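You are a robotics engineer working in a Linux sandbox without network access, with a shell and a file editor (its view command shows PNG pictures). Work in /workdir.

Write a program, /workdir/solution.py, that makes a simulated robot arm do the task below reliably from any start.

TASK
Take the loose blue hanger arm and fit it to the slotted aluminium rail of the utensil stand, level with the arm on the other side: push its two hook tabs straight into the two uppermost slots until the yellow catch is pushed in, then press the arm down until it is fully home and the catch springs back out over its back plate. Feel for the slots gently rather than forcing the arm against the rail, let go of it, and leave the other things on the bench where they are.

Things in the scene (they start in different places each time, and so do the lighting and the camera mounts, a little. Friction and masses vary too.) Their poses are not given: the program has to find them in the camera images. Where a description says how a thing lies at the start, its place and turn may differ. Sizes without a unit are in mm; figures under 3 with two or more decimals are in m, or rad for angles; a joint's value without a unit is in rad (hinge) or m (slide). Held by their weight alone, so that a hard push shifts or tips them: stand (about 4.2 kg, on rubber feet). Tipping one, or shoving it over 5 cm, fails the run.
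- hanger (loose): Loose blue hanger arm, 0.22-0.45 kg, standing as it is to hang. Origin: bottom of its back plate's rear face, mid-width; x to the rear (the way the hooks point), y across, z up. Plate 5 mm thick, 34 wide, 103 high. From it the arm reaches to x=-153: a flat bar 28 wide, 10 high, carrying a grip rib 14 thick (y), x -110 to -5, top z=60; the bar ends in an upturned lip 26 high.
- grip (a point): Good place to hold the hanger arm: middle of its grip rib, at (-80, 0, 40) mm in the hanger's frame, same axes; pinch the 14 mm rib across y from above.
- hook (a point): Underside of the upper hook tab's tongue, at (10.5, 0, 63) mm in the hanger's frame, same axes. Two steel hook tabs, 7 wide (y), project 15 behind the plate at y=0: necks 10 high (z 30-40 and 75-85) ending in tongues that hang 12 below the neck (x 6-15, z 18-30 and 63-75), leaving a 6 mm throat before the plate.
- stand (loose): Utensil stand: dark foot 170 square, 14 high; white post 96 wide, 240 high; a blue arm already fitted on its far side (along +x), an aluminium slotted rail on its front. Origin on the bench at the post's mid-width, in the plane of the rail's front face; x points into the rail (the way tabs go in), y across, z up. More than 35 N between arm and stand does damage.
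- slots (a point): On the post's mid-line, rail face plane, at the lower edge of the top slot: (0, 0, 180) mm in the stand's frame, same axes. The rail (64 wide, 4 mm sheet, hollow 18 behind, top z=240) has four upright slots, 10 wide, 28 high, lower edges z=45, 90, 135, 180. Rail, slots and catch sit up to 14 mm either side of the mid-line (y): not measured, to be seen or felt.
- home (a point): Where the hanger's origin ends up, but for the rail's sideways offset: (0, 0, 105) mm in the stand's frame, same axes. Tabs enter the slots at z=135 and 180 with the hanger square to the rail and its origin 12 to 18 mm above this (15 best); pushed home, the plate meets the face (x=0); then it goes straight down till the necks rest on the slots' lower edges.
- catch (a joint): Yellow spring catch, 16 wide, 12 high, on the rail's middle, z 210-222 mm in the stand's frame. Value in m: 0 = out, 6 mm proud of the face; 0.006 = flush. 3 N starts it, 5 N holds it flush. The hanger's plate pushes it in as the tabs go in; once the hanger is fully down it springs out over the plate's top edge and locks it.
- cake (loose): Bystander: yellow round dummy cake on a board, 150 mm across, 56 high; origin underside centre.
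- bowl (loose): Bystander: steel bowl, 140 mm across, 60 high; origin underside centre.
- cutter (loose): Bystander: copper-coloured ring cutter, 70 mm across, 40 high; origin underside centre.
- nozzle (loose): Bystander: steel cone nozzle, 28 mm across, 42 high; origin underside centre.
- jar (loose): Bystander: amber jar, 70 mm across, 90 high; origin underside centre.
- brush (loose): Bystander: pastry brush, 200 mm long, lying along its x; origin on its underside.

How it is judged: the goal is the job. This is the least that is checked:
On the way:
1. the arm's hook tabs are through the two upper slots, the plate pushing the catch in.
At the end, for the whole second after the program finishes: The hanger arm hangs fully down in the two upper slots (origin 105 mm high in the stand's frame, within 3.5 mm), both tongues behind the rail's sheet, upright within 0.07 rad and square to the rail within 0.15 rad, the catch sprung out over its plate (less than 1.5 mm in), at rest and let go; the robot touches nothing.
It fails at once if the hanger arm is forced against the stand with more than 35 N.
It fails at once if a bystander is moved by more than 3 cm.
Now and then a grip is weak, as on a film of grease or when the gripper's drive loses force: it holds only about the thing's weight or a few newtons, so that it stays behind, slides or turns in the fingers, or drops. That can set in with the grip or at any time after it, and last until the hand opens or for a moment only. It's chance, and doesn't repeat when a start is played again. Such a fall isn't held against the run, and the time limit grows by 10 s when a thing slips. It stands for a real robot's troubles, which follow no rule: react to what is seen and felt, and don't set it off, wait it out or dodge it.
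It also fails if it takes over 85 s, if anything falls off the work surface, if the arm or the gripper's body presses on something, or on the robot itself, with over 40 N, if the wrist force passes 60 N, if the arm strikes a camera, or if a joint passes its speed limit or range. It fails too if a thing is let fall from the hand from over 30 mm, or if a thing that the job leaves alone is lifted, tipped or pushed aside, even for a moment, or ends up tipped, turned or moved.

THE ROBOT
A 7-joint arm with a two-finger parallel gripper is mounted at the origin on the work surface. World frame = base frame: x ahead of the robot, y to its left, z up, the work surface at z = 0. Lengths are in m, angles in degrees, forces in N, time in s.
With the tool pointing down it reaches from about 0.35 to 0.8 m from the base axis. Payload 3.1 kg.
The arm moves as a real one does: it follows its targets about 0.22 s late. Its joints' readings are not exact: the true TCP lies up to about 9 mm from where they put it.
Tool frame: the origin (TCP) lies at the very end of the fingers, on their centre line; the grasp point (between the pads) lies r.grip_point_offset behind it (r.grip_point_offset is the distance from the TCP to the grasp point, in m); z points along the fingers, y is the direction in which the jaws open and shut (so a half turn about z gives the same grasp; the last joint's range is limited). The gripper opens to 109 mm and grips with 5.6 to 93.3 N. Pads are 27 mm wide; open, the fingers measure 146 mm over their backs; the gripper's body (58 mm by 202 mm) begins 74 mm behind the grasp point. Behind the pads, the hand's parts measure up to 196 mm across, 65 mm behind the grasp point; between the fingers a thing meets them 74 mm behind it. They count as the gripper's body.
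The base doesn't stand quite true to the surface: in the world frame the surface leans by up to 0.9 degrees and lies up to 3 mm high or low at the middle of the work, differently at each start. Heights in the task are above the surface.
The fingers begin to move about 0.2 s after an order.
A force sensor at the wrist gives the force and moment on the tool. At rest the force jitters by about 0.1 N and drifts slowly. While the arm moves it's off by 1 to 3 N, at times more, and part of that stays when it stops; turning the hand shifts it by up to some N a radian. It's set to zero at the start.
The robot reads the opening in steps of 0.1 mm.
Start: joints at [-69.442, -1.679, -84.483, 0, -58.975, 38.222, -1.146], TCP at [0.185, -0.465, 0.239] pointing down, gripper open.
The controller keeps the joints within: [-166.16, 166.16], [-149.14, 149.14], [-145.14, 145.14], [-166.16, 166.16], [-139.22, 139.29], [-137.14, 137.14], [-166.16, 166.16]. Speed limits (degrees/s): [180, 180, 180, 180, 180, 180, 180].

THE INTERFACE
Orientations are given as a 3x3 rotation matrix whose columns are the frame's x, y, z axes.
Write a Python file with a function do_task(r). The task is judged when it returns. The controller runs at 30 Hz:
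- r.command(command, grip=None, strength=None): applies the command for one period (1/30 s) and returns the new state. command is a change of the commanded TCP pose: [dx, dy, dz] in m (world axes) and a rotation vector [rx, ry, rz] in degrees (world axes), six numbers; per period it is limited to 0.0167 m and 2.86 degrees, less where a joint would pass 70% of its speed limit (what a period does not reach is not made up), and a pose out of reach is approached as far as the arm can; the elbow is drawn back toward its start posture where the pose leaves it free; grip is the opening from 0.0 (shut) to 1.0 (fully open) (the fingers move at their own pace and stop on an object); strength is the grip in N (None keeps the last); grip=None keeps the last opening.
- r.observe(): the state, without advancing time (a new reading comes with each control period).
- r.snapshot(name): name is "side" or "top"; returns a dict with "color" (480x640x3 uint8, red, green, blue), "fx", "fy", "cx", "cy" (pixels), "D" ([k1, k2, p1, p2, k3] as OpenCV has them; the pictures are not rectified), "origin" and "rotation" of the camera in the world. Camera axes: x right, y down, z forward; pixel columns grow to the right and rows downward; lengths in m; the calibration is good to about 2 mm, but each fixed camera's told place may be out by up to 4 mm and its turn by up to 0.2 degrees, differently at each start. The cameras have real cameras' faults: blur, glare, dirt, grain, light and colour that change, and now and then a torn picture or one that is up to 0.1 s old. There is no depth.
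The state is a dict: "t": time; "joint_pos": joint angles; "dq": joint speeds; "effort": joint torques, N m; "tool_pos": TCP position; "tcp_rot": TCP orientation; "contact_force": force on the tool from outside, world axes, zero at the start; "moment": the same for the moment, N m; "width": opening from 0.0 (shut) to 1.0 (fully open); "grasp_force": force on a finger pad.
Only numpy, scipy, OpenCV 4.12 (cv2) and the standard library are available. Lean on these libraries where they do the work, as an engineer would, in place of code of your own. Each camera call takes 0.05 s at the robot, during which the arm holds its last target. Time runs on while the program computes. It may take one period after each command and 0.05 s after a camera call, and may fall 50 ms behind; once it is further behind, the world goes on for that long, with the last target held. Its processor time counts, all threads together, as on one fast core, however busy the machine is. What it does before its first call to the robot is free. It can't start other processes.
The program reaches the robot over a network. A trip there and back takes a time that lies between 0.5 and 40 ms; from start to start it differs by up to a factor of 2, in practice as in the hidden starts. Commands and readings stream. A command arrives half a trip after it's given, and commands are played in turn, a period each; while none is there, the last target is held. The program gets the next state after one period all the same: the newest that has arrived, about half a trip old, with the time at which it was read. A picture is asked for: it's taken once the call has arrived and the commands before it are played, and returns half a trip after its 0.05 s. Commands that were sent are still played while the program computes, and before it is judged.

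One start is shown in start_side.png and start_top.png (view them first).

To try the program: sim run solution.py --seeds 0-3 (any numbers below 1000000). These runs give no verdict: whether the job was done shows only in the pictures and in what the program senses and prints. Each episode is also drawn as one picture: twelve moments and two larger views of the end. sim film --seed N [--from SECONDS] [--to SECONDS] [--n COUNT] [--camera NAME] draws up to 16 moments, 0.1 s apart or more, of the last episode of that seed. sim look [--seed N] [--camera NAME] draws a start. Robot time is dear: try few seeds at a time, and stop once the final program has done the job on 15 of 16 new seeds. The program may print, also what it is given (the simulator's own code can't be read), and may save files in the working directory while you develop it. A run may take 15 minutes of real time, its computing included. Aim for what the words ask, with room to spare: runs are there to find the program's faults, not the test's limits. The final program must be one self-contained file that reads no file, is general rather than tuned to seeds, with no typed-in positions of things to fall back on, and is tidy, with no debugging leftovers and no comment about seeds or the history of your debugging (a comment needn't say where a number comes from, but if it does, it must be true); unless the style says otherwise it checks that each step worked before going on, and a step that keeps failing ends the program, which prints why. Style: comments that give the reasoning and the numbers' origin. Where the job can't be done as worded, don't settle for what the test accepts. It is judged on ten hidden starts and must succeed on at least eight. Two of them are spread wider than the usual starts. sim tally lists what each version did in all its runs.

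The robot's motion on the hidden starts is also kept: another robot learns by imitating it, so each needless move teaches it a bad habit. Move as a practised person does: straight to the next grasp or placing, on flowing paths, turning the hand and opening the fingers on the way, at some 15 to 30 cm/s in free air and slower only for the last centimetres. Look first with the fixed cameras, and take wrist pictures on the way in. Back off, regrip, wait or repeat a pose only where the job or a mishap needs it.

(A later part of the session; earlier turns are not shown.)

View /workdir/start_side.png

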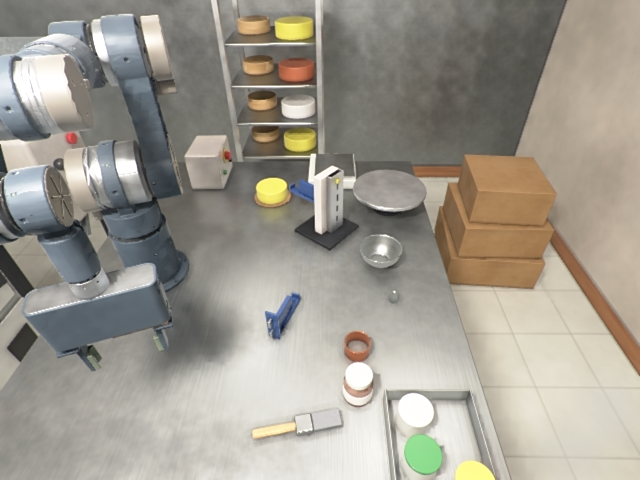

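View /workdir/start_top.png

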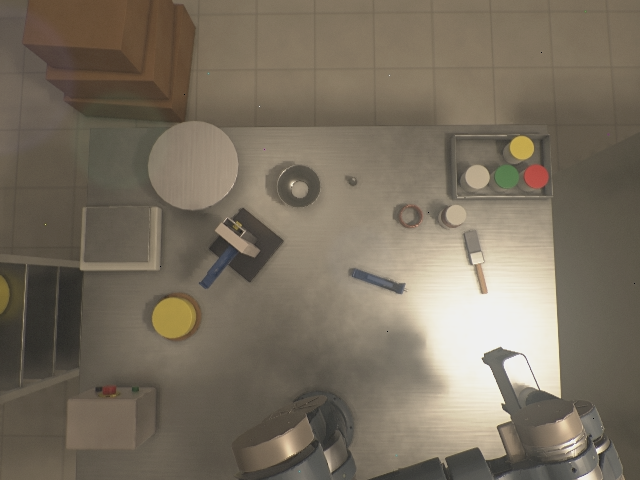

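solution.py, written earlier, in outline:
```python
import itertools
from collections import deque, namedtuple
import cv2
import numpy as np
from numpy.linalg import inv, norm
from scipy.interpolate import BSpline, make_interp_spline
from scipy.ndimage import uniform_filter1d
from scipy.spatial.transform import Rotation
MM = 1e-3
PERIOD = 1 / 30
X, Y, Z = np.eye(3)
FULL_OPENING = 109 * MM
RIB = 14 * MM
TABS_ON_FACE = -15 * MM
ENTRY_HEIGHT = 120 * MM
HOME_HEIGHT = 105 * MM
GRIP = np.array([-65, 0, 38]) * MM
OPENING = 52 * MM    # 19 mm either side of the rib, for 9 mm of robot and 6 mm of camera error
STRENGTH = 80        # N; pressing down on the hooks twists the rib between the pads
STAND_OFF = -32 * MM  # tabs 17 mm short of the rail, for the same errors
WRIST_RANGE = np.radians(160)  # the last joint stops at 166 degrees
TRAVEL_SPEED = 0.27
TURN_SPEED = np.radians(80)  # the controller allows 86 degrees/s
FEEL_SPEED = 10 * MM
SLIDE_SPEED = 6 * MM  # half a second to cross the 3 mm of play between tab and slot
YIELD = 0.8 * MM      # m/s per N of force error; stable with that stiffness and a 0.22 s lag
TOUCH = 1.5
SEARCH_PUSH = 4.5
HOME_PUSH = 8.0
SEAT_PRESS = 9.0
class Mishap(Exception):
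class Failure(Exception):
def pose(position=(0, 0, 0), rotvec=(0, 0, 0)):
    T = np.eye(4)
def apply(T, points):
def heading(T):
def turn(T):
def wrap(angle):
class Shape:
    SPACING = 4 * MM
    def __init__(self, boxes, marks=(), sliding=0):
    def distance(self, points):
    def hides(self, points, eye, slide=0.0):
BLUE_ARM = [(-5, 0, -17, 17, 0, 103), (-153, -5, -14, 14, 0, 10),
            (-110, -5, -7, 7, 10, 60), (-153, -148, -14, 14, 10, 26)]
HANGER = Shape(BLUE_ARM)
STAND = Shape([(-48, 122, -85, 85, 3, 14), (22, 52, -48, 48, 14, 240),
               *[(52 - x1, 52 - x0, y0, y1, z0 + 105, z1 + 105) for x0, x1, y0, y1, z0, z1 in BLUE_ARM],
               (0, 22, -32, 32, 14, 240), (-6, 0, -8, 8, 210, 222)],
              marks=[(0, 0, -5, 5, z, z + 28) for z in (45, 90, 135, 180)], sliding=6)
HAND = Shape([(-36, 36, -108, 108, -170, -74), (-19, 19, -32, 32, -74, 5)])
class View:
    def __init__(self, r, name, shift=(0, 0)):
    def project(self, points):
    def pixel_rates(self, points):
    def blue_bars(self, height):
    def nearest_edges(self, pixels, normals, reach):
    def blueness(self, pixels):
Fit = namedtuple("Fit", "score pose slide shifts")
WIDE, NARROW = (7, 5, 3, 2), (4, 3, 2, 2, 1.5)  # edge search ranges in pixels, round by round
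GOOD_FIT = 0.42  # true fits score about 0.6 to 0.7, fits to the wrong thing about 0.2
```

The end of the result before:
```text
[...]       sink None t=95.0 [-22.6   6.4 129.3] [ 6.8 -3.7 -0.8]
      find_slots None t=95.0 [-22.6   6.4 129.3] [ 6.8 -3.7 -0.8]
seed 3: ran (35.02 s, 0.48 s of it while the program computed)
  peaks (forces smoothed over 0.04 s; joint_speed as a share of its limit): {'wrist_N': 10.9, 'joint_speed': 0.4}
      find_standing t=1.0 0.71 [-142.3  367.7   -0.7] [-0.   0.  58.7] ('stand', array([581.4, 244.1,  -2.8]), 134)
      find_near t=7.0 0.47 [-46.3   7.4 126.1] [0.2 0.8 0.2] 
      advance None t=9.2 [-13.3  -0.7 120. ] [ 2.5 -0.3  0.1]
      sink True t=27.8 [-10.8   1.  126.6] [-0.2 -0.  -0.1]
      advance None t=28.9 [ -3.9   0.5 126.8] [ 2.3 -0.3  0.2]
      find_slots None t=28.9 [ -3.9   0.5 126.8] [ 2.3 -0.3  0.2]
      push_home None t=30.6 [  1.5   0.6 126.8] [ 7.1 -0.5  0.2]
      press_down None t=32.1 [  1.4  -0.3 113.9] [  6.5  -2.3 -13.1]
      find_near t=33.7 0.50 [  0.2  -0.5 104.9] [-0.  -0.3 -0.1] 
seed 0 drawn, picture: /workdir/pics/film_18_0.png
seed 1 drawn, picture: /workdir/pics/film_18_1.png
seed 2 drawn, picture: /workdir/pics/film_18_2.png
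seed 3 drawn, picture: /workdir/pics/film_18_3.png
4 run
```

```bash
cd /workdir; cat > lg.py <<'E'
import pickle,sys,numpy as np
from solution import *
np.set_printoptions(precision=1,suppress=True,linewidth=190,floatmode='fixed')
sd=sys.argv[1];t0,t1,st=float(sys.argv[2]),float(sys.argv[3]),int(sys.argv[4])
d=pickle.load(open(f'data/run{sd}.pkl','rb'));N=d['notes'];S=N['rail'];R=S[:3,:3]
c=np.cumsum([l[0][:3] for l in d['log']],0)+[.185,-.465,.239]
for i,l in enumerate(d['log']):
    s=l[2];T=pose(s['tool_pos']);T[:3,:3]=s['tcp_rot']
    if t0<=s['t']<=t1 and i%st==0: print('%.2f'%s['t'],(inv(S)@T@N.get('held',np.eye(4)))[:3,3]*1e3,'lead',(c[i]-s['tool_pos'])@R*1e3,'push',(N.get('zero',0)-s['contact_force'])@R,'M',s['moment']@R*10,round(s['width']*109,1),round(s['grasp_force'],1))
E
python3 lg.py 0 0 1.6 1; python3 lg.py 2 3 9 3
```

```text
0.03 [-387.4  640.5  199.9] lead [-7.4  1.7 10.2] push [-4.8  3.9 -4.4] M [-0.1  0.1  0.0] 109.0 0.0
0.87 [-387.1  640.5  199.6] lead [-7.6  1.7 10.4] push [-5.1  3.7 -3.7] M [-0.1 -0.1 -0.0] 109.0 0.0
0.90 [-387.1  640.5  199.5] lead [-7.5  1.2 10.4] push [-5.2  3.7 -3.8] M [-0.0 -0.2 -0.1] 109.0 0.0
0.93 [-387.0  640.5  199.5] lead [-7.3  0.2 10.4] push [-5.2  3.8 -3.4] M [-0.1 -0.1 -0.0] 109.0 0.0
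0.97 [-387.0  640.4  199.5] lead [-7.0 -1.3 10.3] push [-5.0  3.6 -3.7] M [-0.1 -0.3  0.0] 109.0 0.0
1.00 [-387.1  640.5  199.5] lead [-6.5 -3.4 10.1] push [-5.1  3.9 -3.6] M [-0.2 -0.1  0.0] 109.0 0.0
1.03 [-387.1  640.5  199.6] lead [-5.9 -5.9  9.9] push [-5.2  3.9 -4.0] M [ 0.0 -0.1  0.0] 109.0 0.0
1.07 [-387.2  640.3  199.7] lead [-5.2 -8.9  9.6] push [-5.2  3.4 -3.5] M [ 0.5  0.0 -0.1] 109.0 0.0
1.10 [-387.1  639.7  199.9] lead [ -4.4 -12.1   9.1] push [-5.4  3.1 -3.0] M [ 0.6 -0.5 -0.1] 108.8 0.0
1.13 [-387.4  638.6  200.7] lead [ -3.2 -15.3   8.1] push [-6.0  3.6 -2.8] M [ 0.4 -0.8 -0.1] 105.8 0.0
1.17 [-388.4  637.1  202.1] lead [ -1.3 -18.8   6.6] push [-5.5  3.2 -2.9] M [ 0.5 -0.5 -0.1] 100.8 0.0
1.20 [-389.6  635.1  203.8] lead [  0.9 -22.3   4.8] push [-5.3  3.8 -3.2] M [ 0.6 -0.2 -0.1] 95.0 0.0
1.23 [-390.6  632.6  205.6] lead [  3.1 -26.0   2.8] push [-5.0  2.8 -3.8] M [0.8 0.0 0.0] 88.8 0.0
1.27 [-391.2  629.4  207.1] lead [  5.0 -29.7   1.1] push [-5.0  2.6 -4.3] M [ 0.8  0.0 -0.0] 82.3 0.0
1.30 [-391.2  625.5  208.1] lead [  6.5 -33.2  -0.3] push [-5.1  1.8 -4.4] M [ 0.9 -0.1 -0.0] 75.7 0.0
1.33 [-390.7  620.9  208.6] lead [  7.6 -36.8  -1.3] push [-5.5  2.0 -4.1] M [ 0.9 -0.0 -0.1] 69.0 0.0
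1.37 [-389.8  615.5  208.6] lead [  8.4 -40.2  -1.8] push [-6.5  3.1 -3.6] M [ 0.8 -0.4 -0.1] 62.4 0.0
1.40 [-388.6  609.6  208.4] lead [  9.2 -43.7  -2.2] push [-6.4  3.3 -3.5] M [ 0.6 -0.7 -0.1] 57.1 0.0
1.43 [-387.2  603.1  208.0] lead [  9.9 -47.3  -2.6] push [-4.6  2.5 -3.6] M [ 0.7 -0.5 -0.0] 54.6 0.0
1.47 [-385.8  596.1  207.6] lead [ 10.6 -50.4  -2.9] push [-5.4  2.5 -3.6] M [ 0.9 -0.6 -0.0] 53.3 0.0
1.50 [-384.3  588.4  207.2] lead [ 11.3 -53.0  -3.1] push [-6.1  3.0 -3.7] M [ 0.8 -0.7 -0.1] 52.6 0.0
1.53 [-382.5  580.2  206.7] lead [ 11.8 -55.2  -3.4] push [-6.4  1.9 -3.3] M [ 0.9 -0.7 -0.0] 52.4 0.0
1.57 [-380.6  571.3  206.3] lead [ 12.3 -56.9  -3.6] push [-5.9  1.8 -3.8] M [ 0.8 -0.7 -0.1] 52.1 0.0
1.60 [-378.5  561.9  205.8] lead [ 12.6 -58.1  -3.9] push [-6.4  2.9 -4.0] M [ 0.6 -0.8 -0.2] 52.0 0.0
3.02 [-175.2  333.4  158.7] lead [ 11.1 -49.0 -25.1] push [ 0.2  0.6 -4.6] M [-0.4 -0.7  0.0] 52.0 0.0
3.12 [-170.1  313.1  148.7] lead [  8.2 -40.6 -32.8] push [-0.8  1.0 -4.8] M [-0.3 -1.1  0.0] 52.0 0.0
3.22 [-166.3  295.4  135.2] lead [  5.6 -30.7 -40.6] push [ 0.5  0.2 -4.5] M [-0.7 -1.0  0.1] 52.0 0.0
3.32 [-163.4  281.5  118.4] lead [  2.8 -20.6 -47.6] push [ 0.0  0.7 -4.6] M [-0.2 -1.3  0.1] 52.0 0.0
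3.42 [-162.2  270.8   99.0] lead [  1.2 -10.3 -50.1] push [-0.3  1.1 -5.3] M [-0.8 -0.6  0.1] 52.0 0.0
3.52 [-160.5  265.4   76.6] lead [ -1.0  -4.3 -45.0] push [-1.2  2.1 -4.7] M [-0.5 -1.1 -0.0] 52.0 0.0
3.62 [-160.0  263.6   55.0] lead [ -1.7  -2.2 -36.0] push [-0.1 -0.5 -3.8] M [-0.2 -0.9  0.0] 52.0 0.0
3.72 [-160.4  262.9   37.2] lead [ -1.4  -1.5 -26.2] push [ 0.0 -0.2 -3.8] M [ 0.1 -0.8  0.0] 52.0 0.0
3.82 [-161.0  262.4   24.0] lead [ -0.9  -1.0 -16.1] push [-0.8  0.2 -4.1] M [ 0.1 -0.7  0.1] 52.0 0.0
3.92 [-161.3  262.0   15.2] lead [-0.6 -0.6 -7.4] push [-0.7  0.3 -3.8] M [ 0.2 -0.8  0.1] 52.0 0.0
4.02 [-161.5  261.7   10.8] lead [-0.4 -0.3 -3.1] push [-0.5  0.2 -3.3] M [ 0.2 -0.8  0.0] 52.0 0.0
4.12 [-162.2  260.9    9.4] lead [ 0.2  0.4 -1.8] push [-0.1  0.2 -4.5] M [-0.0 -0.8  0.1] 42.4 0.0
4.22 [-162.2  260.2    8.8] lead [ 0.2  1.1 -1.3] push [-2.2  2.8 -4.1] M [-3.4 -3.2 -0.2] 23.7 0.4
4.32 [-162.5  260.5    8.6] lead [ 0.6  0.8 -1.1] push [-0.2 -0.3 -7.2] M [ 0.8 -0.5 -0.5] 13.6 79.8
4.42 [-162.5  260.5    8.6] lead [0.6 0.8 2.0] push [  0.2  -0.7 -11.0] M [ 2.1 -0.2 -0.3] 13.6 79.8
4.52 [-162.5  260.4    8.5] lead [ 0.6  0.9 10.0] push [ 0.2 -0.4 -9.8] M [ 1.2  0.1 -0.5] 13.8 58.5
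4.62 [-161.5  261.2    8.9] lead [-0.2  0.1 22.4] push [ 1.2  1.7 -0.4] M [-2.1  0.9  0.0] 13.8 56.9
4.72 [-158.0  265.0   14.7] lead [-3.2 -4.1 34.3] push [-1.5 -1.2  2.4] M [ 0.7 -0.3  0.0] 13.6 80.1
4.82 [-160.2  262.4   27.8] lead [ 0.5 -5.8 40.4] push [-0.7  1.4  1.0] M [-0.5 -0.2  0.1] 13.6 80.0
4.92 [-161.2  259.4   45.2] lead [  4.9 -11.6  42.7] push [ 0.5 -0.5  0.7] M [0.3 0.3 0.0] 13.6 80.0
5.02 [-159.1  254.6   63.9] lead [  8.3 -20.2  40.2] push [-0.4 -1.2  0.9] M [ 1.2 -0.3  0.0] 13.6 80.0
5.12 [-155.6  245.0   82.7] lead [ 12.1 -28.9  33.0] push [ 0.5 -1.0  0.3] M [ 0.8 -0.2  0.2] 13.6 80.0
5.22 [-150.2  231.5   99.5] lead [ 16.2 -38.6  23.1] push [ 0.3 -1.0  0.8] M [ 1.6 -0.3  0.0] 13.6 80.0
5.32 [-143.0  212.9  113.1] lead [ 19.9 -46.8  12.3] push [ 0.3  0.2 -0.2] M [0.4 0.5 0.1] 13.6 80.0
5.42 [-132.9  190.8  121.3] lead [ 21.5 -52.3   5.4] push [-1.4 -1.0 -0.8] M [ 0.9 -0.1  0.1] 13.6 80.0
5.52 [-121.9  164.9  125.5] lead [ 22.7 -54.4   1.7] push [-0.6 -1.5 -1.1] M [ 0.2 -0.2  0.1] 13.6 80.0
5.62 [-110.3  137.7  127.4] lead [ 24.4 -54.6  -0.0] push [-0.2 -0.1 -0.9] M [ 0.0 -0.3 -0.0] 13.6 80.0
5.72 [-98.3 109.9 128.0] lead [ 25.1 -50.8  -0.6] push [ 1.0  0.7 -0.9] M [-0.3 -0.1 -0.0] 13.6 80.0
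5.82 [-85.8  83.1 127.9] lead [ 23.2 -43.5  -0.4] push [0.1 0.9 0.6] M [-1.0 -0.4  0.0] 13.6 80.0
5.92 [-73.6  59.4 127.4] lead [ 19.5 -34.6   0.1] push [ 0.6 -0.1 -0.3] M [-1.2 -0.7 -0.0] 13.6 80.0
6.02 [-62.9  40.1 126.9] lead [ 15.1 -25.2   0.6] push [-0.5  0.7  0.2] M [-1.1 -0.8  0.0] 13.6 80.0
6.12 [-54.2  25.6 126.6] lead [ 10.0 -15.8   1.0] push [-0.4  0.5 -0.0] M [-1.3 -0.8 -0.1] 13.6 80.0
6.22 [-47.6  15.8 126.3] lead [ 4.0 -7.7  1.3] push [-0.1  0.9 -0.0] M [-1.2 -0.9  0.0] 13.6 80.0
6.32 [-43.8  10.6 126.3] lead [ 0.3 -3.3  1.2] push [-0.5  0.6  0.1] M [-1.0 -1.4 -0.1] 13.6 80.0
6.42 [-43.4   8.5 126.8] lead [-0.1 -1.7  0.7] push [-0.0  0.0  0.1] M [-0.3 -0.5 -0.0] 13.6 80.0
6.72 [-43.5   6.8 127.1] lead [-0.0 -0.4  0.3] push [0.0 0.0 0.2] M [-0.1 -0.5 -0.1] 13.6 80.0
6.82 [-43.3   6.6 126.9] lead [-0.2 -0.2  0.4] push [ 0.0  0.2 -0.1] M [-0.1 -0.4 -0.1] 13.6 80.0
6.92 [-43.2   6.5 126.9] lead [ 0.7 -0.3  0.1] push [ 0.1  0.1 -0.2] M [-0.1 -0.4  0.0] 13.6 80.0
7.02 [-43.1   6.3 126.9] lead [ 3.0 -1.0 -0.9] push [ 0.2 -0.1 -0.3] M [ 0.0 -0.2 -0.0] 13.6 80.0
7.12 [-42.6   6.0 126.7] lead [ 5.9 -1.8 -2.1] push [ 0.3 -0.0 -0.2] M [-0.0 -0.2  0.1] 13.6 80.0
7.22 [-40.6   5.2 126.5] lead [ 7.5 -2.0 -3.1] push [ 0.2 -0.1 -0.3] M [-0.0  0.1 -0.1] 13.6 80.0
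7.32 [-37.0   4.1 125.7] lead [ 7.5 -2.0 -3.4] push [-0.1 -0.7 -0.2] M [-0.3 -0.2 -0.1] 13.6 80.0
7.42 [-33.3   3.5 124.0] lead [ 7.3 -2.5 -2.8] push [0.4 0.0 0.0] M [ 0.0 -0.2 -0.0] 13.6 80.0
7.52 [-29.7   2.4 122.5] lead [ 6.3 -2.2 -2.2] push [0.2 0.2 0.2] M [-0.1 -0.1 -0.1] 13.6 80.0
7.62 [-26.4   1.2 121.5] lead [ 4.1 -1.3 -1.3] push [ 0.4 -0.0 -0.4] M [-0.1 -0.2 -0.1] 13.6 80.0
7.72 [-23.9   0.5 120.6] lead [ 2.6 -0.6 -0.3] push [0.0 0.1 0.5] M [-0.1 -0.3 -0.1] 13.6 80.0
7.82 [-23.6  -0.1 120.2] lead [ 0.8 -0.0  0.2] push [ 2.8 -0.3 -0.3] M [0.8 5.3 0.4] 13.6 80.0
7.92 [-23.4  -0.3 119.9] lead [0.7 0.6 0.9] push [ 5.8 -0.8 -0.7] M [ 1.3 10.6  0.6] 13.6 80.0
8.02 [-23.4  -0.3 120.0] lead [0.6 0.9 1.4] push [ 6.1 -1.0 -0.3] M [ 1.7 11.4  0.7] 13.6 80.0
8.12 [-23.4  -0.3 120.0] lead [0.4 1.3 1.9] push [ 5.8 -0.7 -0.5] M [ 1.6 11.0  0.6] 13.6 80.0
8.22 [-23.4  -0.3 120.0] lead [0.3 1.7 2.4] push [ 6.3 -0.7 -0.4] M [ 1.4 11.9  0.6] 13.6 80.0
8.32 [-23.4  -0.3 120.1] lead [0.2 2.0 2.7] push [ 5.9 -0.1  1.0] M [ 0.5 12.5  0.3] 13.6 80.0
8.42 [-23.4  -0.3 120.5] lead [0.1 2.3 2.8] push [5.6 0.2 1.0] M [-0.1 11.6 -0.3] 13.6 80.0
8.52 [-23.5  -0.2 121.1] lead [0.0 2.6 2.7] push [5.5 0.4 0.9] M [-0.5 10.8 -0.3] 13.6 80.0
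8.62 [-23.4   0.2 121.8] lead [-0.1  2.5  2.5] push [5.3 0.2 1.1] M [-0.8 10.6 -0.6] 13.6 80.0
8.72 [-23.4   0.6 122.6] lead [-0.1  2.4  2.2] push [5.3 0.7 1.1] M [-1.0 10.8 -0.5] 13.6 80.0
8.82 [-23.4   1.4 123.4] lead [-0.2  2.0  1.9] push [5.6 0.8 0.8] M [-1.1 10.6 -0.7] 13.6 80.0
8.92 [-23.4   2.1 124.2] lead [-0.3  1.7  1.7] push [5.2 0.7 0.8] M [-1.0 10.5 -0.7] 13.6 80.0
```

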